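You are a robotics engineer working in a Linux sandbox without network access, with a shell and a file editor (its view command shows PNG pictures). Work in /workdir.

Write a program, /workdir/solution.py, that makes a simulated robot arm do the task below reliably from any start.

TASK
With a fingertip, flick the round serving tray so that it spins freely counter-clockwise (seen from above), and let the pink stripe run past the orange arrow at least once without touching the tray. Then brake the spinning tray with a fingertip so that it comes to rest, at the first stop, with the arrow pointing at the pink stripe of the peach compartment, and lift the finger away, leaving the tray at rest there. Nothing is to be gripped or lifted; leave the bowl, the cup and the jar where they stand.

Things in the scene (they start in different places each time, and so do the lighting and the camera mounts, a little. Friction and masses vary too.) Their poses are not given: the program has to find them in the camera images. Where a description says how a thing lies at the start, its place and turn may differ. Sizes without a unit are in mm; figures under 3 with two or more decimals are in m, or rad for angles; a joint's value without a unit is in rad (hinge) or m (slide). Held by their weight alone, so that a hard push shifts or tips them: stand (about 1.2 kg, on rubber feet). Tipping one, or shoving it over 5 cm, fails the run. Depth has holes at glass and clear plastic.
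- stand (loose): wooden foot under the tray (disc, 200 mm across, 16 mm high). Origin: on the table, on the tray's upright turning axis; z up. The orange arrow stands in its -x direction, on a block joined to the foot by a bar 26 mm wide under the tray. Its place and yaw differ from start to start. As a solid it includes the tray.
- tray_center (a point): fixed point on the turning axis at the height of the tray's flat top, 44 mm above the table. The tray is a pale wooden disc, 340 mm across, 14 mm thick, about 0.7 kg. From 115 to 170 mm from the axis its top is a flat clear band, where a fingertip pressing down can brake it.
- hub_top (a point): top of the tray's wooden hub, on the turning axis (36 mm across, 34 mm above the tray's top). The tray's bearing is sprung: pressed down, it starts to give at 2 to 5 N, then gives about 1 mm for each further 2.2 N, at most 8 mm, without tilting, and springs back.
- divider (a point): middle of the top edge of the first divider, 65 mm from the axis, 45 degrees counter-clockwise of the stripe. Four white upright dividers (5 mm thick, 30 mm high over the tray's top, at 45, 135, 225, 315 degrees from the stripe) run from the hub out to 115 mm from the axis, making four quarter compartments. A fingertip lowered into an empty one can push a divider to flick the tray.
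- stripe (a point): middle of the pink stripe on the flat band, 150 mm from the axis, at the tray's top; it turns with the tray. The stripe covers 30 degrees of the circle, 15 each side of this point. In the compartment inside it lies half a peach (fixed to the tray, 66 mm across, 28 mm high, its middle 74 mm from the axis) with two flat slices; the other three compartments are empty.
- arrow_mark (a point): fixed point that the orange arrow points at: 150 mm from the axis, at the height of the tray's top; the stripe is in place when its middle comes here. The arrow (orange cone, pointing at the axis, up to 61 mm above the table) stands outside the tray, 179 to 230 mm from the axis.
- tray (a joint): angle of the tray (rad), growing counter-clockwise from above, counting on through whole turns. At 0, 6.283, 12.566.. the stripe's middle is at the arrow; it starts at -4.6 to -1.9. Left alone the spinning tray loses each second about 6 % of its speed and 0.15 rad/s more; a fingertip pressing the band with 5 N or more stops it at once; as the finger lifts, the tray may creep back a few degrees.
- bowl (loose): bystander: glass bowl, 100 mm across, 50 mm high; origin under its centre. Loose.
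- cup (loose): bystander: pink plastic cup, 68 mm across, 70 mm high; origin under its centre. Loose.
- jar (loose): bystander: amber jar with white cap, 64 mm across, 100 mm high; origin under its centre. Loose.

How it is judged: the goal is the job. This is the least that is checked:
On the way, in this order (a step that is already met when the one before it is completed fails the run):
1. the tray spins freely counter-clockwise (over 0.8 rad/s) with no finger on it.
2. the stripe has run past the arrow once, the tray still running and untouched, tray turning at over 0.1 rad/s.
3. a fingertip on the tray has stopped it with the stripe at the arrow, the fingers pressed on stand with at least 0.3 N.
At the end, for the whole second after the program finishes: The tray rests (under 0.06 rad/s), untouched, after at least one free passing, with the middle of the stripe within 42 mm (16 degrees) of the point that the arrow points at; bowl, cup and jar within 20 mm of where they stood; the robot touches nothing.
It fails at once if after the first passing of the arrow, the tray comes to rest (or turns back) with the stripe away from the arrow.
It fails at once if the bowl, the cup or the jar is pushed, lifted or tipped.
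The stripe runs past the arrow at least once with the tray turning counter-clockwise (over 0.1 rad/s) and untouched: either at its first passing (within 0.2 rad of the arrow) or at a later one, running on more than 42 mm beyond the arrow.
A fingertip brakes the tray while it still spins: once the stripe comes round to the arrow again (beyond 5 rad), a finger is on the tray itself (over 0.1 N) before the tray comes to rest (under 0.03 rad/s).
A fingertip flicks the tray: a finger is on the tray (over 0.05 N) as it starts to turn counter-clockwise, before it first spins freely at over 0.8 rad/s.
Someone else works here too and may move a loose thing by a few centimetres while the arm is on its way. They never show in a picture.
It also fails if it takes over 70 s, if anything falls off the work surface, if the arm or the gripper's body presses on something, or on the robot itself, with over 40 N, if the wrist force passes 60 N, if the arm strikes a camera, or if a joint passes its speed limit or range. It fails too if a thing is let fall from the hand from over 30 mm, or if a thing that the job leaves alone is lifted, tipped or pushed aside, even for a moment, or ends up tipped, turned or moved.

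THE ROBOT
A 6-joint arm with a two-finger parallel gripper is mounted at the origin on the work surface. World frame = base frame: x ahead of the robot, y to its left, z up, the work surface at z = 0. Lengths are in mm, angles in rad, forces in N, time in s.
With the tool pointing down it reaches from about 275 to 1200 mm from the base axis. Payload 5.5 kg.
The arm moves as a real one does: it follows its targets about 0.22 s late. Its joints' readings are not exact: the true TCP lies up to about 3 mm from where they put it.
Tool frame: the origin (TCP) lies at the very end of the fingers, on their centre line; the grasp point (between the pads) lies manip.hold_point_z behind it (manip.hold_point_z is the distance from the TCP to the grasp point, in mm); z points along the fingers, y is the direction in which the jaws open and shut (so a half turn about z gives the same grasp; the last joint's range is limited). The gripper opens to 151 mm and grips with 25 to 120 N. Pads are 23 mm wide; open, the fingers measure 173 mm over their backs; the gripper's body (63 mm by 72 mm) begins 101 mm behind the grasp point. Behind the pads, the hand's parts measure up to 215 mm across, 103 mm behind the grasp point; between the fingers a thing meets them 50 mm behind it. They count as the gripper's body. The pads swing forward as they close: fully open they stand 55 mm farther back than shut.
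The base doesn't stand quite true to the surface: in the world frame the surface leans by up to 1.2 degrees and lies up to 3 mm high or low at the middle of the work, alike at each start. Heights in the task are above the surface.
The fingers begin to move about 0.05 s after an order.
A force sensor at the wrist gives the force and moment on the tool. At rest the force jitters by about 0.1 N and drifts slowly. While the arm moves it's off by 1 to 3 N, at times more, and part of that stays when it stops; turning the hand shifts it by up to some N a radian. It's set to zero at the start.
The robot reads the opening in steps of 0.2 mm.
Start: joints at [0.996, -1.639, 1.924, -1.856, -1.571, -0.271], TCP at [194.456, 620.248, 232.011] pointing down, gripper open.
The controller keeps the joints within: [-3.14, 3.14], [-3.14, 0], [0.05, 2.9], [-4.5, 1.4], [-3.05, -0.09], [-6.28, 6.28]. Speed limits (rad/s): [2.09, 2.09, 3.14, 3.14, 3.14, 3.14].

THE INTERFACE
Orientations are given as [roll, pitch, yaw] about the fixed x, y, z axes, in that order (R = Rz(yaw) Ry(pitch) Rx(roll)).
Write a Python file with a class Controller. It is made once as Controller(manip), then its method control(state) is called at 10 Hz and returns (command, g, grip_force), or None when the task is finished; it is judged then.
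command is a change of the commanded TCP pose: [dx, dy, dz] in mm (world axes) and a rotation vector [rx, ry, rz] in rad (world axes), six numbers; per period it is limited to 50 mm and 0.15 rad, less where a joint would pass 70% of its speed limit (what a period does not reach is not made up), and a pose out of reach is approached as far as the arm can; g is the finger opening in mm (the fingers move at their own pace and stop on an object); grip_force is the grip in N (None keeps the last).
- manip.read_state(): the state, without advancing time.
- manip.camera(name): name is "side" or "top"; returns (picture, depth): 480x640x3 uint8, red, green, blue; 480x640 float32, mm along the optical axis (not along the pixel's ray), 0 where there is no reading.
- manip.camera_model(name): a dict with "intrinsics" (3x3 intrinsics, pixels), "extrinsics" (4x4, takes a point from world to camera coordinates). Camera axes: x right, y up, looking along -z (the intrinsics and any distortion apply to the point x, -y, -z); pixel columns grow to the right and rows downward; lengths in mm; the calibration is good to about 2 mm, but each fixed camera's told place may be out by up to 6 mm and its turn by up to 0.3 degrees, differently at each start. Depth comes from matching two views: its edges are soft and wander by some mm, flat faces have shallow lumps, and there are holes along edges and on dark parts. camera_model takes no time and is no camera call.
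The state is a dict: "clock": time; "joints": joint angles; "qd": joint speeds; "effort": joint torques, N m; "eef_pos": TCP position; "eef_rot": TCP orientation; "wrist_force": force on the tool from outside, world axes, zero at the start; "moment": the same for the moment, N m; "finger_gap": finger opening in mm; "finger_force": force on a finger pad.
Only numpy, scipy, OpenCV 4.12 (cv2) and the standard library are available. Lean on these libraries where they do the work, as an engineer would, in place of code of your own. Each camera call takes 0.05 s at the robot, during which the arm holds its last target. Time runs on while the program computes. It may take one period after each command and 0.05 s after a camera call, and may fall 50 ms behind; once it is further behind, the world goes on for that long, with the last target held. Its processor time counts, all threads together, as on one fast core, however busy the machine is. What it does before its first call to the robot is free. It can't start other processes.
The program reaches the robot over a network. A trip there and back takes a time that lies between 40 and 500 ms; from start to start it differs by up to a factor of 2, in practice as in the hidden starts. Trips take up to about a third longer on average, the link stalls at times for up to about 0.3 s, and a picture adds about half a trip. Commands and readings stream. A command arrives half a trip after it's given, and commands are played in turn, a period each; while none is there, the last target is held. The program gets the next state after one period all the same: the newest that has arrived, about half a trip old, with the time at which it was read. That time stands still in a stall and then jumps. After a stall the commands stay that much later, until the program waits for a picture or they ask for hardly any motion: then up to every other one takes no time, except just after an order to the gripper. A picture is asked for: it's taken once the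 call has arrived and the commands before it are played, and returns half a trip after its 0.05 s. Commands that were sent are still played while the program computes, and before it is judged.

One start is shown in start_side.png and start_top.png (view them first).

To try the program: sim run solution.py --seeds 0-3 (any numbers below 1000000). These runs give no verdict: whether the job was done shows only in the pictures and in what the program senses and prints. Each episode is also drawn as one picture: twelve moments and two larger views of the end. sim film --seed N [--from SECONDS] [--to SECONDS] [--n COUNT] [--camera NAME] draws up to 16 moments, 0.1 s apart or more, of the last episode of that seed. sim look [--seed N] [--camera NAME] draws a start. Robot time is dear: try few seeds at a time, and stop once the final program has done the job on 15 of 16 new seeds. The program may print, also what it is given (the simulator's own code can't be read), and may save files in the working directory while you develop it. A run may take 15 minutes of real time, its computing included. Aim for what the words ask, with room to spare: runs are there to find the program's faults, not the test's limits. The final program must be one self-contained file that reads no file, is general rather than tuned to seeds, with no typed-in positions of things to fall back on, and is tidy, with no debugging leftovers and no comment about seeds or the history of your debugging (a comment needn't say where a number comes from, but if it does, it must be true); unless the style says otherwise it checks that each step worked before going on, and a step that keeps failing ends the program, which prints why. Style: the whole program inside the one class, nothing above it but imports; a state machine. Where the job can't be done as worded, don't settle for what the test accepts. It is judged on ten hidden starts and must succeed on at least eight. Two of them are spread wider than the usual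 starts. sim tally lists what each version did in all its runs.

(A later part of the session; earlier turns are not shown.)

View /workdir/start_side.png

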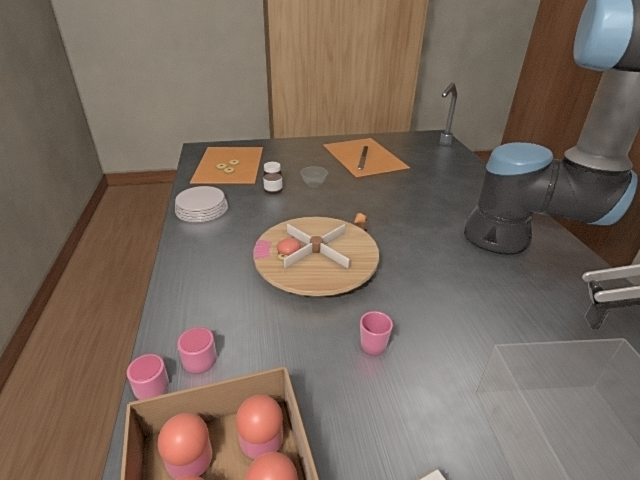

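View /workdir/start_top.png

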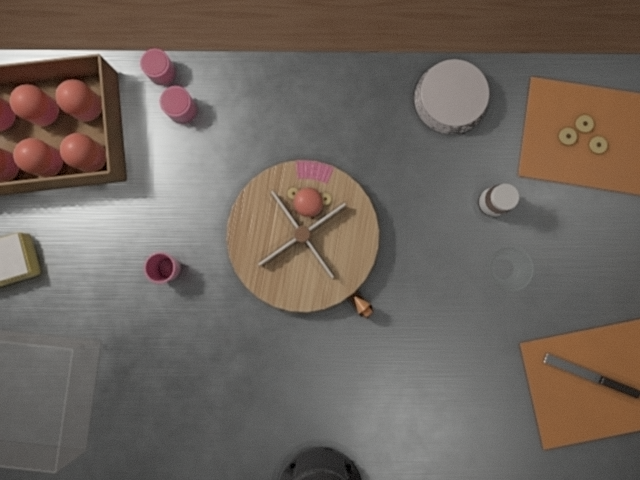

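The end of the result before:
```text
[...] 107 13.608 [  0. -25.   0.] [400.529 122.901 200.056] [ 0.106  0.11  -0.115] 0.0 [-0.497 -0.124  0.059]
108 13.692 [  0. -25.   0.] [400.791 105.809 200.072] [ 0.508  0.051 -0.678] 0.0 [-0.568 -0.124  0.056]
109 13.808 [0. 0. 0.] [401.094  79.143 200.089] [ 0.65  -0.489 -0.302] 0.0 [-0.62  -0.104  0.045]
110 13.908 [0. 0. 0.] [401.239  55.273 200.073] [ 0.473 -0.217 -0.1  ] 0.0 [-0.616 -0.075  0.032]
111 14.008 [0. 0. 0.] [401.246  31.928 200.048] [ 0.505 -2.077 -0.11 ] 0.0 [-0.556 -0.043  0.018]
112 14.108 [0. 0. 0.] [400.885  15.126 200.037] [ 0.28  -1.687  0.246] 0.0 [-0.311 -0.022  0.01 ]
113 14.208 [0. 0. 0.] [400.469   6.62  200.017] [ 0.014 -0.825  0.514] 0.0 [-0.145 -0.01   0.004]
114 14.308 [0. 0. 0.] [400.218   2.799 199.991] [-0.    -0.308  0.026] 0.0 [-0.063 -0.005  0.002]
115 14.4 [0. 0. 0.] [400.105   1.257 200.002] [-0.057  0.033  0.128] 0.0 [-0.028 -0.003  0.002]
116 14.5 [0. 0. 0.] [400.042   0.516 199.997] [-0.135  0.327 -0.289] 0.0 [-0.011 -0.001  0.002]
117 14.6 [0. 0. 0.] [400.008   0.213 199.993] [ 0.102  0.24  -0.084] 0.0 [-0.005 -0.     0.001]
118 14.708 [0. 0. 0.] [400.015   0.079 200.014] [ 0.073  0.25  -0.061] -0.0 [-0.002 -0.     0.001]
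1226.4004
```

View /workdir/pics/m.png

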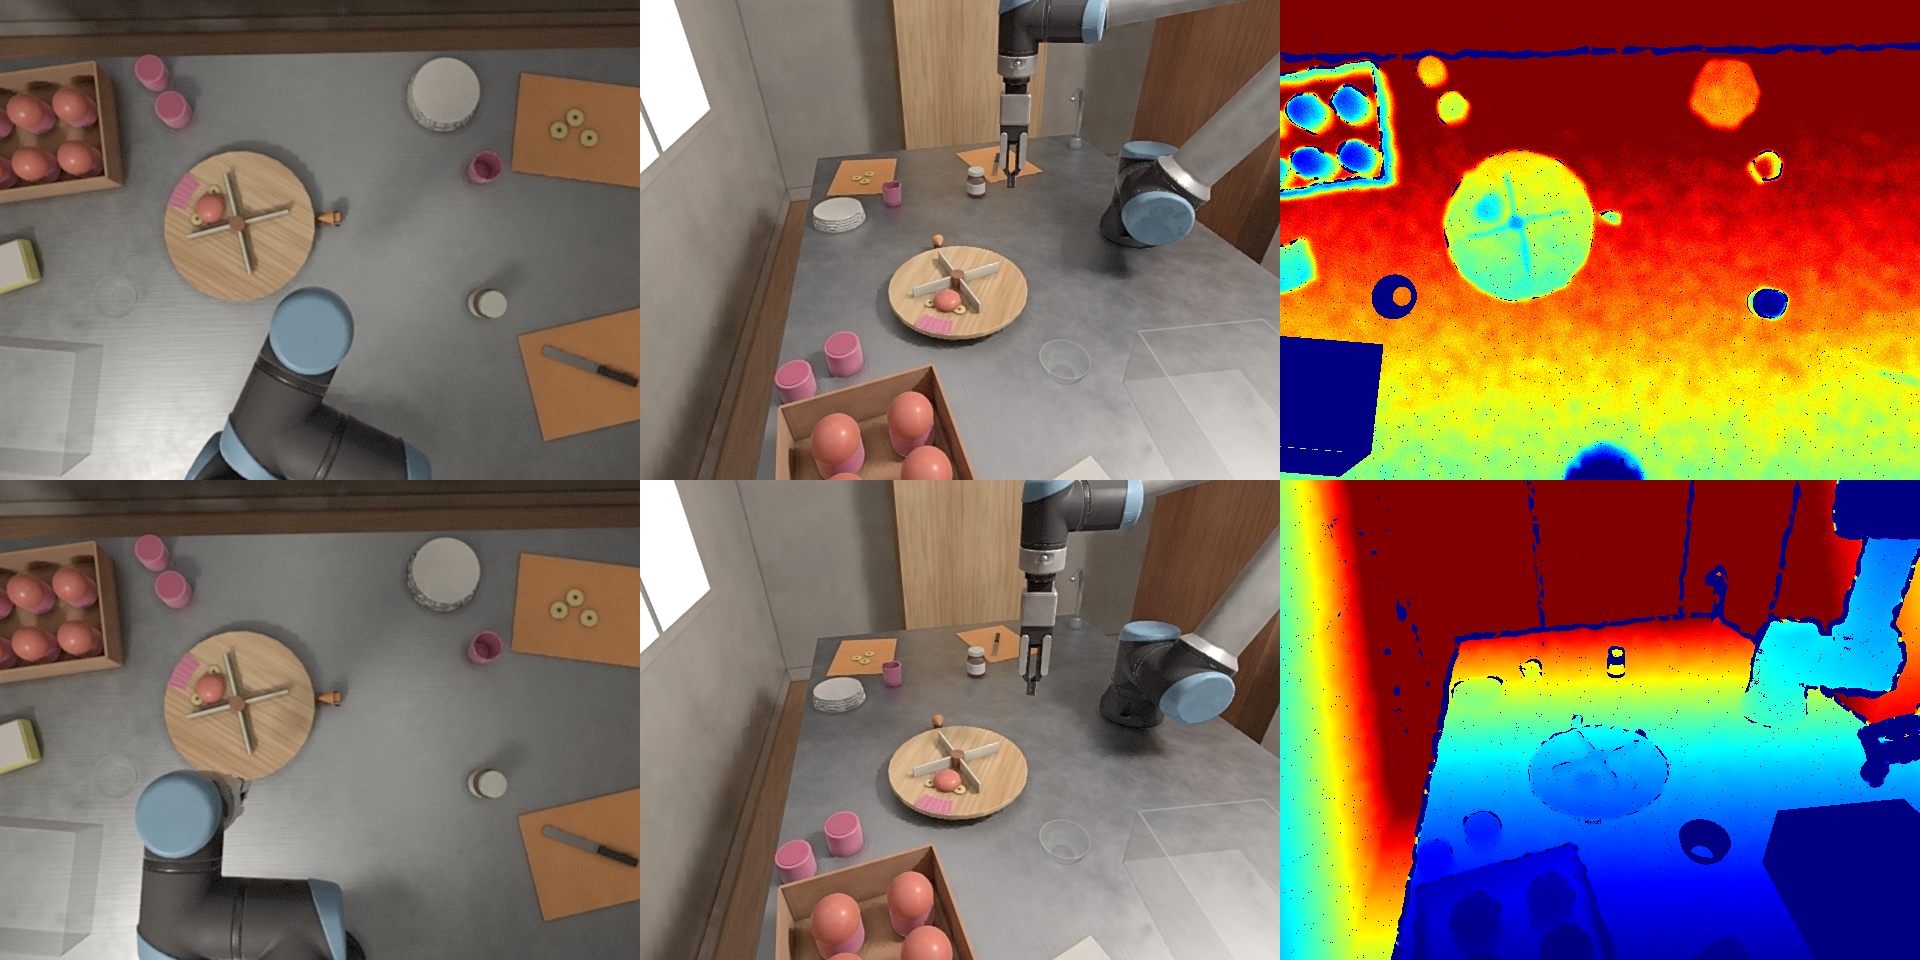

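```bash
cd /workdir; python3 -c "
import pickle,numpy as np,cv2
log,pics,cm=pickle.load(open('dev/probe.pkl','rb'))
z=lambda a,s:cv2.resize(a[...,::-1],None,fx=s,fy=s,interpolation=cv2.INTER_CUBIC)
a=z(pics[-1][3][100:230,350:450],6); b=z(pics[0][3][130:325,150:360],4); c=z(pics[1][3][200:330,260:360],6)
cv2.imwrite('pics/m.png',np.hstack([a,b,c]))
p=pics[0][3]; print(p[190,183],p[260,220],p[218,328],p[300,350],p[208,210])
"
```

View /workdir/pics/m.png

```text
[135  81  94] [173 144 111] [169 121  82] [144 143 139] [153  93  80]
```

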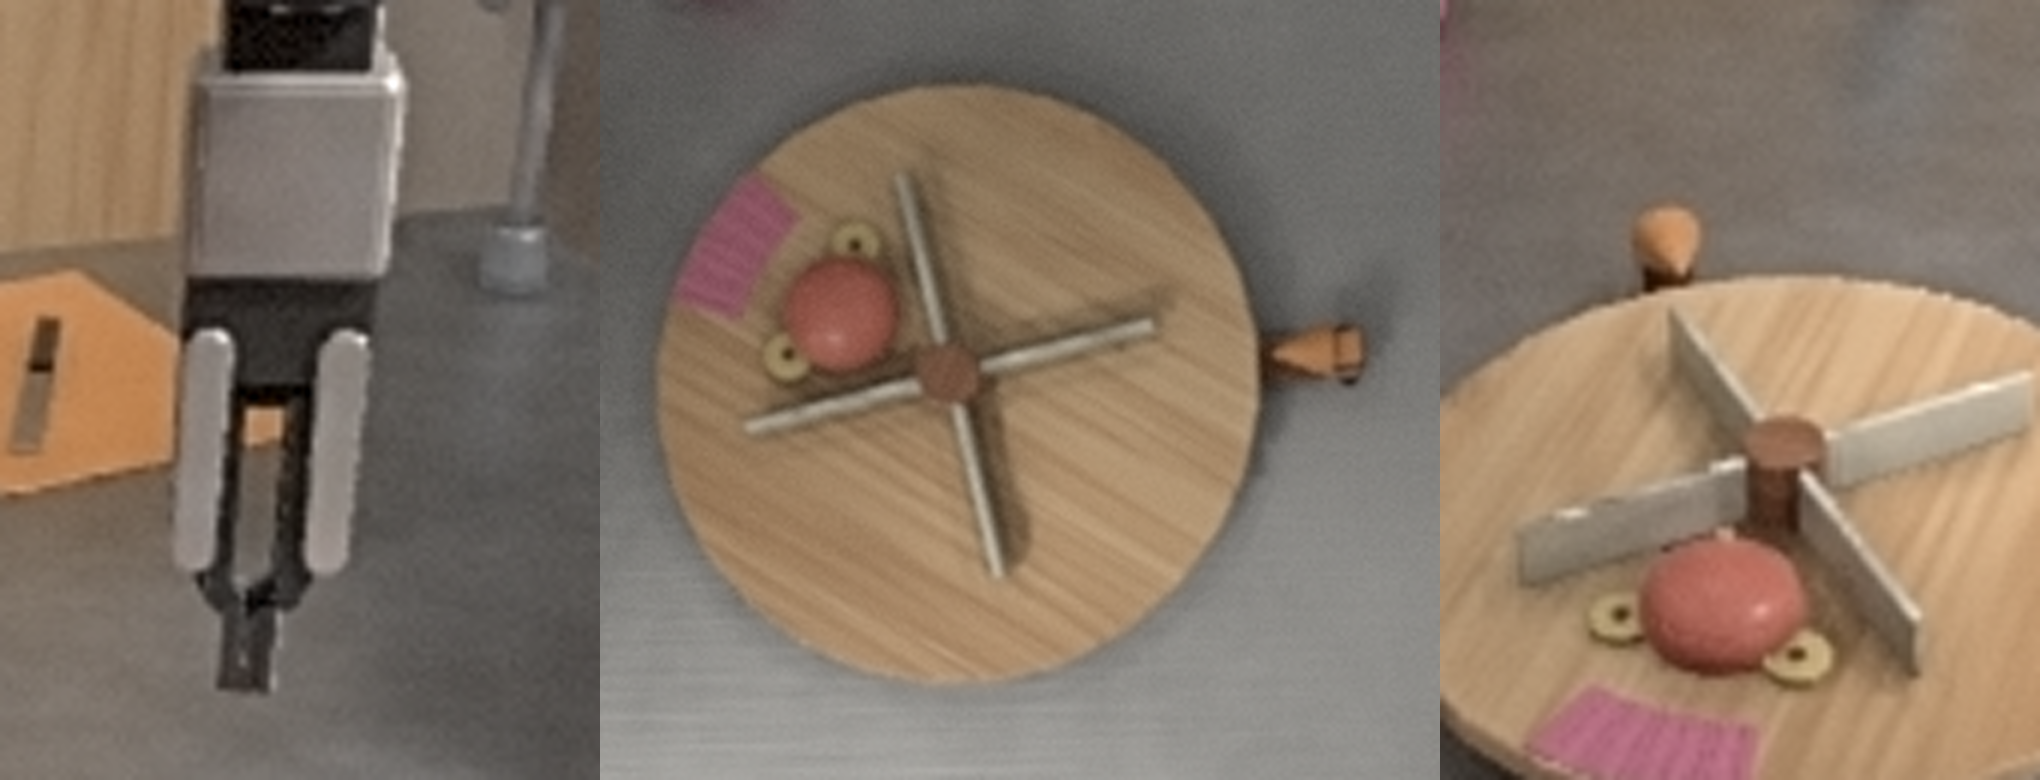

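```bash
cd /workdir; cat > solution.py <<'E'
import cv2
import numpy as np
from scipy import ndimage, optimize


class Controller:
    """Flicks the serving tray, watches it spin, and brakes it with the stripe at the arrow.

    A state machine. Each state is a method that checks what the state before it did, may queue
    a path of waypoints (x, y, z, yaw; one per period) and returns the next state, which runs
    once that path has been sent.

    A "bearing" is a direction about the tray's axis in the world frame. The "angle" of the tray
    is the stripe's bearing less the arrow's, counted on through whole turns. Times are readings
    of the state's clock at the moment something is sent: pictures and commands cross the same
    link, so its delay drops out between them.
    """

    PERIOD = 0.1
    TURN = 2 * np.pi

    # The tray (mm), and its nominal loss of speed: DRAG * speed + FRICTION each second.
    TRAY_RADIUS = 170.0
    TRAY_TOP = 44.0
    ARROW_HEIGHT = 6.0          # over the tray's top
    STRIPE_WIDTH = np.radians(30)
    DRAG = 0.06
    FRICTION = 0.15

    # Fingertip heights over the tray's top, and distances from its axis (mm).
    TRAVEL_HEIGHT = 170.0
    CLEAR_HEIGHT = 48.0
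    PUSH_HEIGHT = 12.0
    READY_HEIGHT = 3.0
    PRESS_DEPTH = 3.0
    PUSH_RADIUS = 90.0
    BRAKE_RADIUS = 145.0

    # The arm follows its targets like a dead time and then a first-order lag (s).
    ARM_DEAD_TIME = 0.105
    ARM_LAG = 0.115
    BRAKE_LEAD = 0.25           # from sending the press to the tray standing still

    SPARE_RUN = 5.0             # rad that the tray is to have left in it at the braking place
    MIN_ARRIVAL = 0.3           # rad/s at the arrow: any slower and the tray is flicked again
    CALM_ARRIVAL = 0.7          # rad/s at the arrow that makes waiting another turn safe
    TOLERANCE = np.radians(16)
    CONTACT_FORCE = 1.5
    FORCE_LIMIT = 25.0
    MAX_TRIES = 4
    TIME_LIMIT = 68.0

    def __init__(self, manip):
        self.manip = manip
        model = manip.camera_model("top")
        self.intrinsics = np.array(model["intrinsics"], float)
        self.to_camera = np.diag([1.0, -1.0, -1.0]) @ np.array(model["extrinsics"], float)[:3]

        self.state = manip.read_state()
        self.now = self.state["clock"]
        self.target = np.append(self.state["eef_pos"], self.state["eef_rot"][2])
        self.lookout = self.target.copy()
        self.path = []
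        self.step = self.survey
        self.tries = {}

        self.table = None           # z = table @ (x, y, 1)
        self.centre = None
        self.arrow = None           # bearing
        self.height_error = 0.0     # tray's top as felt less as seen
        self.brake_bearing = None
        self.brake_yaw = None
        self.idle_force = None
        self.last_free_z = None
        self.divider = None         # bearing of the divider to push, from the stripe's
        self.spin = None            # (time, angle, speed, friction)
        self.first_stop = None      # least angle at which the tray may be braked
        self.sightings = []         # (time, angle)
        self.picture_delays = []

    def control(self, state):
        self.state = state
        self.now = max(state["clock"], self.now + self.PERIOD)   # the clock stands still in a stall
        if self.step not in (self.give_up, self.finish):
            if np.linalg.norm(state["wrist_force"]) > self.FORCE_LIMIT:
                self.step = self.fail("the finger ran into something")
            elif self.now > self.TIME_LIMIT:
                self.step = self.fail("out of time")
        if not self.path:
            self.step = self.step()
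            if self.step is None:
                return None
        waypoint = self.path.pop(0) if self.path else self.target
        change = waypoint - self.target
        self.target = waypoint
        return np.array([*change[:3], 0.0, 0.0, change[3]]), 0.0, 40.0

    # ------------------------------------------------------------------ states

    def survey(self):
        """With the arm out of the way, find table, tray, arrow and stripe; go over the band."""
        view = self.look()
        self.table = self.find_table(view)
        self.height_error = 0.0
        self.centre = self.find_tray(view)
        if self.centre is None:
            return self.retry("the tray can't be seen", self.survey)
        self.arrow = self.find_arrow(view)
        stripe = self.find_stripe(view)
        if self.arrow is None or stripe is None:
            return self.retry("the arrow or the stripe can't be seen", self.survey)
        self.note_rest(stripe)
        self.choose_brake_place()
        self.move(self.brake_pose(self.TRAVEL_HEIGHT), 380)
        self.move(self.brake_pose(self.CLEAR_HEIGHT), 200)
        self.wait(0.6)
        return self.approach_band

    def approach_band(self):
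        """Go down close to the band, provided that the stand is still where it was."""
        if not self.arrived():
            return self.retry("the arm doesn't reach the band", self.approach_band)
        if not self.stand_in_place():
            return self.start_over("the stand keeps moving")
        self.move(self.brake_pose(12.0), 100)
        self.wait(0.6)
        self.idle_force = None
        return self.feel_band

    def feel_band(self):
        """Creep down until the band is felt, which gives its height as the arm reads it."""
        z, force = self.state["eef_pos"][2], self.state["wrist_force"][2]
        if self.idle_force is None:
            self.idle_force, self.last_free_z = force, z
        if force - self.idle_force > self.CONTACT_FORCE:
            self.height_error += (z + self.last_free_z) / 2 - self.brake_pose(0.0)[2]
            self.move(self.brake_pose(self.READY_HEIGHT), 15)
            self.move(self.brake_pose(self.CLEAR_HEIGHT), 150)
            self.divider = self.choose_divider(self.spin[1])
            self.move(self.flick_start(self.spin), 200)
            self.wait(0.6)
            return self.flick
        if z < self.brake_pose(-15.0)[2]:
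            return self.start_over("the band can't be felt")
        self.last_free_z = z
        self.path.append(self.target - [0.0, 0.0, 0.7, 0.0])
        return self.feel_band

    def flick(self):
        """From above an empty compartment, take a last look and flick the resting tray."""
        if not self.arrived():
            return self.retry("the arm doesn't reach the compartment", self.flick)
        angle = self.spin[1]
        if not self.stand_in_place() or abs(self.spin[1] - angle) > 0.15:
            return self.start_over("the stand or the tray keeps moving")
        self.queue_flick(transit=0.0)
        return self.watch

    def watch(self):
        """Track the spinning tray, and decide when to brake it or whether to flick it again."""
        self.track()
        if len(self.sightings) < 3 or np.ptp([t for t, _ in self.sightings]) < 0.55:
            if self.now - self.spin[0] > 7.0:
                return self.start_over("the stripe can't be followed")
            return self.watch
        self.fit_spin()
        stop = self.choose_stop()
        if stop is None:
            return self.flick_again
        if self.time_at(stop) - self.BRAKE_LEAD - self.now > 0.9:
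            return self.watch
        self.queue_press(self.time_at(stop) - self.BRAKE_LEAD)
        return self.release

    def flick_again(self):
        """The tray won't come round to the arrow: speed it up, or start anew if it is too slow."""
        angle, speed = self.coast(self.spin, self.now + 3.5)
        if speed <= 0.0:
            if self.coast(self.spin, np.inf)[0] > -0.2:
                return self.fail("the tray is running out past the arrow, too slow to be caught")
            self.wait(2.0)
            return self.start_over("the flick keeps being too weak")
        if not self.may_retry("flick"):
            return self.fail("the flick keeps being too weak")
        self.move(self.brake_pose(self.CLEAR_HEIGHT), 200)
        self.divider = self.choose_divider(self.coast(self.spin, self.now + 1.5)[0])
        self.queue_flick(transit=1.0)
        return self.watch

    def release(self):
        """Check that the finger is pressing, lift it gently and clear the view."""
        if self.state["wrist_force"][2] - self.idle_force < self.CONTACT_FORCE:
            if not self.may_retry("press"):
                return self.fail("the finger isn't pressing on the band")
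            self.path.append(self.target - [0.0, 0.0, 1.0, 0.0])
            self.wait(0.5)
            return self.release
        self.move(self.brake_pose(self.READY_HEIGHT), 8)
        self.retreat()
        return self.verify

    def verify(self):
        """Check that the tray rests with the stripe at the arrow."""
        first = self.find_stripe(self.look())
        second = self.find_stripe(self.look())
        if first is None or second is None:
            return self.retry("the stripe can't be seen after braking", self.verify)
        if abs(self.wrap(second - first)) > 0.03:
            return self.retry("the tray still turns after braking", self.verify)
        miss = self.wrap(second - self.arrow)
        verdict = "Done" if abs(miss) < self.TOLERANCE else "Failed"
        print(f"{verdict}: the tray rests with the stripe {np.degrees(miss):+.1f} degrees from the arrow.")
        return None

    def give_up(self):
        """Lift the finger clear of the tray."""
        self.move(self.target + [0.0, 0.0, 60.0, 0.0], 150)
        return self.finish

    def finish(self):
        return None

    # ------------------------------------------------------------------ failures

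    def may_retry(self, what):
        self.tries[what] = self.tries.get(what, 0) + 1
        return self.tries[what] < self.MAX_TRIES

    def retry(self, reason, step):
        if not self.may_retry(reason):
            return self.fail(reason)
        self.wait(0.4)
        return step

    def start_over(self, reason):
        if not self.may_retry(reason):
            return self.fail(reason)
        self.retreat()
        return self.survey

    def fail(self, reason):
        print(f"Failed: {reason}.")
        self.path = []
        return self.give_up

    # ------------------------------------------------------------------ motion

    @staticmethod
    def wrap(angle, period=2 * np.pi):
        return (angle + period / 2) % period - period / 2

    @staticmethod
    def ease(share):
        """Smooth rise from 0 to 1, at most 1.5 times as steep as its mean."""
        share = np.clip(share, 0.0, 1.0)
        return share * share * (3 - 2 * share)

    def on_tray(self, bearing, radius, height=0.0, centre=None):
        """World points from polar coordinates about the tray's axis; the arguments broadcast."""
        centre = self.centre if centre is None else centre
        return self.over_tray(centre[0] + radius * np.cos(bearing),
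                              centre[1] + radius * np.sin(bearing), height)

    def over_tray(self, x, y, height=0.0):
        z = self.table[0] * x + self.table[1] * y + self.table[2] + self.TRAY_TOP + height
        return np.stack(np.broadcast_arrays(x, y, z), axis=-1)

    def brake_pose(self, height):
        point = self.on_tray(self.brake_bearing, self.BRAKE_RADIUS, height + self.height_error)
        return np.append(point, self.brake_yaw)

    def path_end(self):
        return self.path[-1] if self.path else self.target

    def move(self, pose, speed):
        """Queue a straight move at the given mean speed (mm/s)."""
        start = self.path_end()
        duration = max(np.linalg.norm(pose[:3] - start[:3]) / speed * 1.1, abs(pose[3] - start[3]) / 0.9)
        count = max(2, int(np.ceil(duration / self.PERIOD)))
        shares = np.arange(1, count + 1) / count
        self.path += [start + (pose - start) * (share + self.ease(share)) / 2 for share in shares]

    def wait(self, seconds):
        self.path += [self.path_end()] * int(round(seconds / self.PERIOD))

    def retreat(self):
        """Go straight up, and then to where the arm hides nothing of the tray."""
        self.move(np.array([*self.path_end()[:2], self.lookout[2], self.path_end()[3]]), 250)
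        self.move(np.append(self.lookout[:3], self.path_end()[3]), 380)
        self.wait(0.3)

    def arrived(self):
        """Whether the TCP is at its target. If it rests elsewhere, the difference is queued."""
        if np.linalg.norm(self.state["eef_pos"] - self.target[:3]) < 3.0:
            return True
        if np.abs(self.state["qd"]).max() < 0.01:
            goal, self.target = self.target, np.append(self.state["eef_pos"], self.target[3])
            self.move(goal, 100)
        return False

    def choose_brake_place(self):
        """A place on the band toward the robot, where the arm hides least, and off the arrow."""
        toward_base = np.arctan2(-self.centre[1], -self.centre[0])
        bearings = toward_base + np.radians(sorted(range(-180, 180, 5), key=abs))
        reach = np.linalg.norm(self.on_tray(bearings, self.BRAKE_RADIUS)[:, :2], axis=1)
        usable = (reach > 330) & (np.abs(self.wrap(bearings - self.arrow)) > np.radians(35))
        self.brake_bearing = bearings[np.argmax(usable)]
        # The jaws' direction, in which the hand is widest, lies along the band.
        self.brake_yaw = self.target[3] + self.wrap(self.brake_bearing - self.target[3], np.pi)

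    def choose_divider(self, angle):
        """Of the dividers that lead an empty compartment, the one whose push ends nearest the brake place."""
        return min(np.radians([135, 225, 315]),
                   key=lambda d: abs(self.wrap(self.arrow + angle + d + 0.9 - self.brake_bearing)))

    def flick_start(self, spin):
        """Pose over the compartment behind the chosen divider."""
        bearing = self.arrow + spin[1] + self.divider - 0.6
        point = self.on_tray(bearing, self.PUSH_RADIUS, self.CLEAR_HEIGHT + self.height_error)
        return np.append(point, self.flick_yaw(bearing + 1.4))

    def flick_yaw(self, release_bearing):
        """Yaw at which an edge of the square fingertip leads, so that the lever is PUSH_RADIUS."""
        return self.brake_yaw + self.wrap(release_bearing + np.pi / 4 - self.brake_yaw, np.pi / 2)

    def queue_flick(self, transit):
        """Queue the flick of a resting or coasting tray, and the way back to just over the band.

        The finger gets over the compartment in `transit` seconds, keeps pace with it as it goes
        down, closes gently on the divider, speeds up along an arc, and slows down as it rises.
        """
        lower, close, push, leave, back, settle = 0.5, 0.75, 0.55, 0.4, 0.7, 0.5
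        gap, closed_gap, closing_speed = 0.6, 0.2, 0.65
        t_close = transit + lower
        t_push = t_close + close
        t_free = t_push + push
        t_back = t_free + leave
        dt = 0.01
        t = np.arange(0.0, t_back + back + settle + 0.3, dt)
        start_time = self.now + self.PERIOD * len(self.path) + self.ARM_DEAD_TIME
        angle, speed = self.coast(self.spin, start_time + t)
        at_push, at_free = int(round(t_push / dt)), int(round(t_free / dt))

        free_angle = angle[at_push] + 1.0
        self.first_stop = self.TURN * (np.ceil((free_angle + 0.3) / self.TURN) + 1)
        friction = self.spin[3]
        run = self.first_stop + self.SPARE_RUN - free_angle
        top_speed = optimize.brentq(lambda w: self.coast((0, 0, w, friction), np.inf)[0] - run, 0.1, 10)

        rate = speed + closing_speed * np.clip((t - t_close) / 0.15, 0, 1)
        rate[at_push:] = np.interp(t[at_push:], [t_push, t_free - 0.08, t_free, t_back],
                                   [rate[at_push], top_speed, top_speed, 0.0])
        finger = angle[0] - gap + np.cumsum(rate) * dt
        bearing = self.arrow + self.divider + finger
        down = self.ease((t - transit) / lower) - self.ease((t - t_free) / leave)
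        height = self.CLEAR_HEIGHT + (self.PUSH_HEIGHT - self.CLEAR_HEIGHT) * down + self.height_error
        yaw = self.flick_yaw(bearing[at_free]) if transit else self.path_end()[3]
        poses = np.column_stack([self.on_tray(bearing, self.PUSH_RADIUS, height), np.full(len(t), yaw)])

        poses += (self.path_end() - poses[0]) * (1 - self.ease(t / (transit or lower)))[:, None]
        poses += (self.brake_pose(self.CLEAR_HEIGHT) - poses[-1]) * self.ease((t - t_back) / back)[:, None]
        poses[:, 2] -= (self.CLEAR_HEIGHT - self.READY_HEIGHT) * self.ease((t - t_back - back) / settle)
        # Leading the targets by the arm's lag makes it follow the path itself; the last descent is
        # left to lag, so that it can't overshoot onto the band.
        lead = self.ARM_LAG * np.gradient(poses[:, :3], dt, axis=0)
        lead[t > t_back, 2] = 0.0
        poses[:, :3] += lead
        stride = int(round(self.PERIOD / dt))
        self.path += list(poses[stride::stride])

        self.spin = (start_time + t_free, finger[at_free] + closed_gap, top_speed, friction)
        self.sightings = []

    def queue_press(self, when):
        """Queue the press on the band as a one-period move that starts at the given time."""
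        self.idle_force = self.state["wrist_force"][2]
        periods = max(0.0, (when - self.now) / self.PERIOD)
        pressed = self.brake_pose(-self.PRESS_DEPTH)
        self.path += [self.target] * int(periods)
        self.path += [self.target + (pressed - self.target) * (1 - periods % 1), pressed]
        self.wait(1.0)

    # ------------------------------------------------------------------ the tray's spin

    def coast(self, spin, time):
        """Angle and speed of the freely running tray at the given time(s)."""
        start, angle, speed, friction = spin
        offset = friction / self.DRAG
        t = np.minimum(time - start, np.log1p(speed / offset) / self.DRAG)
        decay = np.exp(-self.DRAG * t)
        return (angle + (speed + offset) * (1 - decay) / self.DRAG - offset * t,
                np.maximum((speed + offset) * decay - offset - 1e-9, 0.0))

    def time_at(self, angle):
        """When the tray gets to the angle; None if it never does or is already past it."""
        if not self.coast(self.spin, self.now)[0] < angle < self.coast(self.spin, np.inf)[0]:
            return None
        return optimize.brentq(lambda t: self.coast(self.spin, t)[0] - angle, self.now, self.now + 100)

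    def arrival_speed(self, angle):
        time = self.time_at(angle)
        return 0.0 if time is None else self.coast(self.spin, time)[1]

    def choose_stop(self):
        """The passing of the arrow to brake at: the slowest one that the tray safely gets to."""
        soonest = self.coast(self.spin, self.now + self.BRAKE_LEAD - 0.05)[0]
        stop = max(self.first_stop, self.TURN * np.ceil(soonest / self.TURN))
        if self.arrival_speed(stop) < self.MIN_ARRIVAL:
            return None
        while self.arrival_speed(stop + self.TURN) > self.CALM_ARRIVAL:
            stop += self.TURN
        return stop

    def note_rest(self, stripe):
        self.spin = (self.now, (stripe - self.arrow) % self.TURN - self.TURN, 0.0, self.FRICTION)

    def track(self):
        """Take a picture and add the tray's angle to the sightings, if it is to be trusted."""
        asked = self.now
        view = self.look()
        delay, usual = self.now - asked, np.median(self.picture_delays)
        stripe = self.find_stripe(view)
        if stripe is None or abs(delay - usual) > 0.06:     # in a stall the picture's time is unknown
            return
        time = asked + (delay - usual) / 2
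        expected = self.coast(self.spin, time)[0]
        if not self.sightings:
            expected -= 1.0                                 # a flick may fall short, hardly ever exceed
        elif len(self.sightings) < 3:
            last_time, last_angle = self.sightings[-1]
            expected = last_angle + 0.8 * self.spin[2] * (time - last_time)
        self.sightings.append((time, expected + self.wrap(stripe - self.arrow - expected)))

    def fit_spin(self):
        """Fit angle, speed and friction to the sightings, with the nominal friction as a prior."""
        times, angles = np.array(self.sightings).T
        t = times - times[-1]
        travel = (1 - np.exp(-self.DRAG * t)) / self.DRAG
        basis = np.column_stack([np.ones(len(t)), travel, (travel - t) / self.DRAG])
        fit = optimize.least_squares(
            lambda p: np.append((basis @ p - angles) / 0.025, (p[2] - self.FRICTION) / 0.04),
            np.append(np.polyfit(t, angles, 1)[::-1], self.FRICTION), loss="soft_l1")
        angle, speed, friction = fit.x
        self.spin = (times[-1], angle, max(speed, 0.0), max(friction, 0.02))

    # ------------------------------------------------------------------ vision

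    def look(self):
        """Take a picture with the top camera, and note how long that took."""
        view = self.manip.camera("top")
        self.state = self.manip.read_state()
        self.picture_delays.append(self.state["clock"] - self.now)
        self.now = max(self.state["clock"], self.now + 0.05)
        return view

    def sample(self, view, points):
        """Colours seen at a 2-D array of world points, and how far above them the seen surface is.

        The height is measured along the optical axis, and is NaN where there is no depth.
        """
        picture, depth = view
        pixels = (points @ self.to_camera[:, :3].T + self.to_camera[:, 3]) @ self.intrinsics.T
        distance = pixels[..., 2]
        u, v = ((pixels[..., i] / distance).astype(np.float32) for i in (0, 1))
        colour = cv2.remap(picture, u, v, cv2.INTER_LINEAR).astype(float)
        seen = cv2.remap(depth, u, v, cv2.INTER_NEAREST)
        return colour, np.where(seen > 0, distance - seen, np.nan)

    def find_table(self, view):
        """Fit a plane to the depth readings near z = 0."""
        rows, columns = np.mgrid[0:view[1].shape[0]:6, 0:view[1].shape[1]:6].reshape(2, -1)
        pixels = np.stack([columns, rows, np.ones_like(rows)]) * view[1][rows, columns]
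        local = np.linalg.solve(self.intrinsics, pixels).T
        points = (local - self.to_camera[:, 3]) @ self.to_camera[:, :3]
        basis = np.column_stack([points[:, :2], np.ones(len(points))])
        plane = np.zeros(3)
        for band in (25.0, 12.0, 6.0, 5.0):
            near = np.abs(basis @ plane - points[:, 2]) < band
            plane = np.linalg.lstsq(basis[near], points[near, 2], rcond=None)[0]
        return plane

    def find_tray(self, view):
        """The tray's axis (x, y): a disc at the tray's height, refined on the colour edge of its rim."""
        cell = 8.0
        x, y = np.mgrid[100:1100:cell, -700:700:cell]
        _, height = self.sample(view, self.over_tray(x, y))
        evidence = (np.abs(height) < 15).astype(np.float32) - (height < -25)
        size = 2 * int(self.TRAY_RADIUS / cell) + 1
        disc = cv2.getStructuringElement(cv2.MORPH_ELLIPSE, (size, size)).astype(np.float32)
        best = np.argmax(cv2.filter2D(evidence, -1, disc, borderType=cv2.BORDER_CONSTANT))
        centre = np.array([x.flat[best], y.flat[best]])

        bearings = np.radians(np.arange(0, 360, 2))
        radii = self.TRAY_RADIUS + np.arange(-22.0, 23.0)
        for _ in range(2):
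            colour, height = self.sample(view, self.on_tray(bearings[:, None], radii, centre=centre))
            warmth = colour[..., 0] - colour[..., 1:].min(axis=-1)
            edge = radii[ndimage.gaussian_filter1d(warmth, 2.0, axis=1, order=1).argmin(axis=1)]
            in_view = (np.abs(height[:, 0]) < 20) & (height[:, -1] < -20)
            if in_view.sum() < 40:
                return None
            rim = self.on_tray(bearings[in_view], edge[in_view], centre=centre)[:, :2]
            fit = optimize.least_squares(lambda c: np.linalg.norm(rim - c, axis=1) - self.TRAY_RADIUS,
                                         centre, loss="cauchy", f_scale=2.0)
            centre = fit.x
        return centre if (np.abs(fit.fun) < 4.0).sum() >= 40 else None

    def find_arrow(self, view):
        """Bearing of the orange cone that stands just outside the rim."""
        bearings = np.radians(np.arange(0, 360, 0.5))
        points = self.on_tray(bearings[:, None], np.arange(188.0, 216.0, 2.0), self.ARROW_HEIGHT)
        colour, height = self.sample(view, points)
        red, green, blue = np.moveaxis(colour, -1, 0)
        orange = (red - blue > 0.3 * red) & (red - blue > 25) & (green > blue) & ~(np.abs(height) > 35)
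        profile = orange.mean(axis=1)
        peak = bearings[ndimage.uniform_filter1d(profile, 13, mode="wrap").argmax()]
        offsets = self.wrap(bearings - peak)
        weights = profile * (np.abs(offsets) < np.radians(7))
        return peak + np.average(offsets, weights=weights) if weights.sum() > 3 else None

    def find_stripe(self, view):
        """Bearing of the middle of the stripe; None unless all of it is in view."""
        step = np.radians(0.5)
        bearings = np.arange(0, self.TURN, step)
        colour, height = self.sample(view, self.on_tray(bearings[:, None], np.arange(138.0, 162.0, 3.0)))
        red, green, blue = np.moveaxis(colour.mean(axis=1), -1, 0)
        in_view = (np.abs(height) < 25).mean(axis=1) > 0.7
        if in_view.sum() < len(bearings) / 4:
            return None
        pink = (red + blue - 2 * green) / (red + green + blue + 30)
        pink = np.where(in_view, pink - np.median(pink[in_view]), 0.0)
        mean = ndimage.uniform_filter1d(pink, int(self.STRIPE_WIDTH / step), mode="wrap")
        offsets = self.wrap(bearings - bearings[mean.argmax()])
        around = np.abs(offsets) < self.STRIPE_WIDTH / 2 + np.radians(4)
        if mean.max() < 0.06 or in_view[around].mean() < 0.93:
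            return None
        weights = np.clip(2 * pink / mean.max() - 0.5, 0, 1) * around
        if abs(weights.sum() * step - self.STRIPE_WIDTH) > np.radians(5):
            return None
        return bearings[mean.argmax()] + np.average(offsets, weights=weights)

    def stand_in_place(self):
        """Look whether the stand is where it was found, and note the stripe's place if it shows."""
        view = self.look()
        centre = self.find_tray(view)
        if centre is None or np.linalg.norm(centre - self.centre) > 5.0:
            return False
        stripe = self.find_stripe(view)
        if stripe is not None:
            self.note_rest(stripe)
        return True
E
cat > dev/offline.py <<'E'
import pickle,numpy as np,time,sys
sys.path.insert(0,'/workdir')
from solution import Controller
np.set_printoptions(precision=3,suppress=True,linewidth=160)
log,pics,cm=pickle.load(open('/workdir/dev/probe.pkl','rb'))
class M:
    def camera_model(s,n): return cm[n]
    def read_state(s): return log[0][0]
c=Controller(M())
for i in (0,2,3,-2):
    v=pics[i][3:5]; t=time.process_time()
    c.table=c.find_table(v); t1=time.process_time(); c.centre=c.find_tray(v); t2=time.process_time(); c.arrow=c.find_arrow(v); t3=time.process_time(); s=c.find_stripe(v)
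    print(c.table*[1000,1000,1],c.centre,c.arrow,s,np.diff([t,t1,t2,t3,time.process_time()]))
c.note_rest(s); c.choose_brake_place(); c.divider=c.choose_divider(c.spin[1]); c.target=c.flick_start(c.spin); print(c.spin,c.brake_bearing,c.target)
c.queue_flick(0.0); P=np.array([c.target]+c.path); d=P[:,:2]-c.centre
print(np.column_stack([P,np.hypot(*d.T),np.unwrap(np.arctan2(d[:,1],d[:,0])),np.r_[0,np.linalg.norm(np.diff(P[:,:3],axis=0),axis=1)],np.r_[0,np.diff(P[:,3])]])); print(c.spin,c.first_stop)
E
python3 dev/offline.py
```

```text
[ 10.548  13.052 -10.002] [582.527 186.528] 4.770771472969007 1.0191457149079255 [0.045 0.256 0.028 0.015]
[10.226 13.172 -9.824] [582.353 186.31 ] 4.771770764004869 1.0197259481215215 [0.017 0.119 0.016 0.002]
[ 10.831  13.189 -10.191] [582.301 186.391] 4.769325499094194 1.0192748297829464 [0.017 0.112 0.016 0.014]
[ 10.429  13.194 -10.028] [581.922 186.984] 4.770233034722575 1.0150675568289975 [0.017 0.124 0.003 0.014]
(0.3583, np.float64(-3.755165477893578), 0.0, 0.15) -2.830691049496716 [498.023 219.557  90.062   0.244]
[[498.023 219.557  90.062   0.244  90.      2.771   0.      0.   ]
 [498.023 219.557  78.376   0.244  90.      2.771  11.686   0.   ]
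 [498.023 219.557  65.474   0.244  90.      2.771  12.902   0.   ]
 [498.023 219.557  54.818   0.244  90.      2.771  10.656   0.   ]
 [498.023 219.557  49.864   0.244  90.      2.771   4.954   0.   ]
 [497.942 219.348  53.813   0.244  90.      2.774   3.956   0.   ]
 [495.673 213.119  53.953   0.244  90.122   2.847   6.631   0.   ]
 [493.677 205.906  53.837   0.244  90.251   2.93    7.485   0.   ]
 [492.634 200.134  53.75    0.244  90.251   2.995   5.866   0.   ]
 [491.968 194.306  53.666   0.244  90.251   3.06    5.866   0.   ]
 [491.683 188.448  53.586   0.244  90.251   3.125   5.866   0.   ]
 [491.778 182.584  53.509   0.244  90.251   3.19    5.866   0.   ]
 [492.254 176.738  53.437   0.244  90.251   3.255   5.866   0.   ]
 [493.482 167.964  53.334   0.244  90.462   3.353   8.86    0.   ]
 [497.057 154.107  53.189   0.244  91.011   3.511  14.311   0.   ]
 [504.622 137.526  53.049   0.244  91.768   3.711  18.226   0.   ]
 [518.013 119.797  52.954   0.244  92.728   3.952  22.219   0.   ]
 [538.758 103.611  52.957   0.244  93.885   4.235  26.313   0.   ]
 [562.316  95.062  53.472   0.244  93.989   4.502  25.067   0.   ]
 [577.044  94.865  70.497   0.244  92.248   4.659  22.512   0.   ]
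 [585.177  96.052  86.854   0.244  90.991   4.748  18.305   0.   ]
 [587.026  96.892  95.378   0.244  90.237   4.769   8.763   0.   ]
 [582.713  97.152  89.712   0.244  89.835   4.721   7.126   0.   ]
 [558.674 105.026  89.286   0.248  85.192   4.436  25.299   0.004]
 [527.559 115.217  89.165   0.257  90.033   4.064  32.741   0.01 ]
 [494.739 125.967  88.998   0.27  106.415   3.752  34.537   0.013]
 [465.086 135.679  88.817   0.285 127.604   3.555  31.203   0.014]
 [443.477 142.756  88.651   0.298 145.338   3.451  22.74    0.013]
 [434.784 145.603  88.53    0.307 152.846   3.416   9.148   0.01 ]
 [443.388 142.785  88.482   0.311 145.414   3.45    9.053   0.004]
 [443.874 142.626  83.802   0.311 145.      3.452   4.708   0.   ]
 [443.874 142.626  72.642   0.311 145.      3.452  11.16    0.   ]
 [443.874 142.626  59.322   0.311 145.      3.452  13.32    0.   ]
 [443.874 142.626  48.162   0.311 145.      3.452  11.16    0.   ]
 [443.874 142.626  43.482   0.311 145.      3.452   4.68    0.   ]
 [443.874 142.626  43.482   0.311 145.      3.452   0.      0.   ]
 [443.874 142.626  43.482   0.311 145.      3.452   0.      0.   ]]
(2.2633, np.float64(-2.7162464142227396), 2.648184573971368, 0.15) 6.283185307179586
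```

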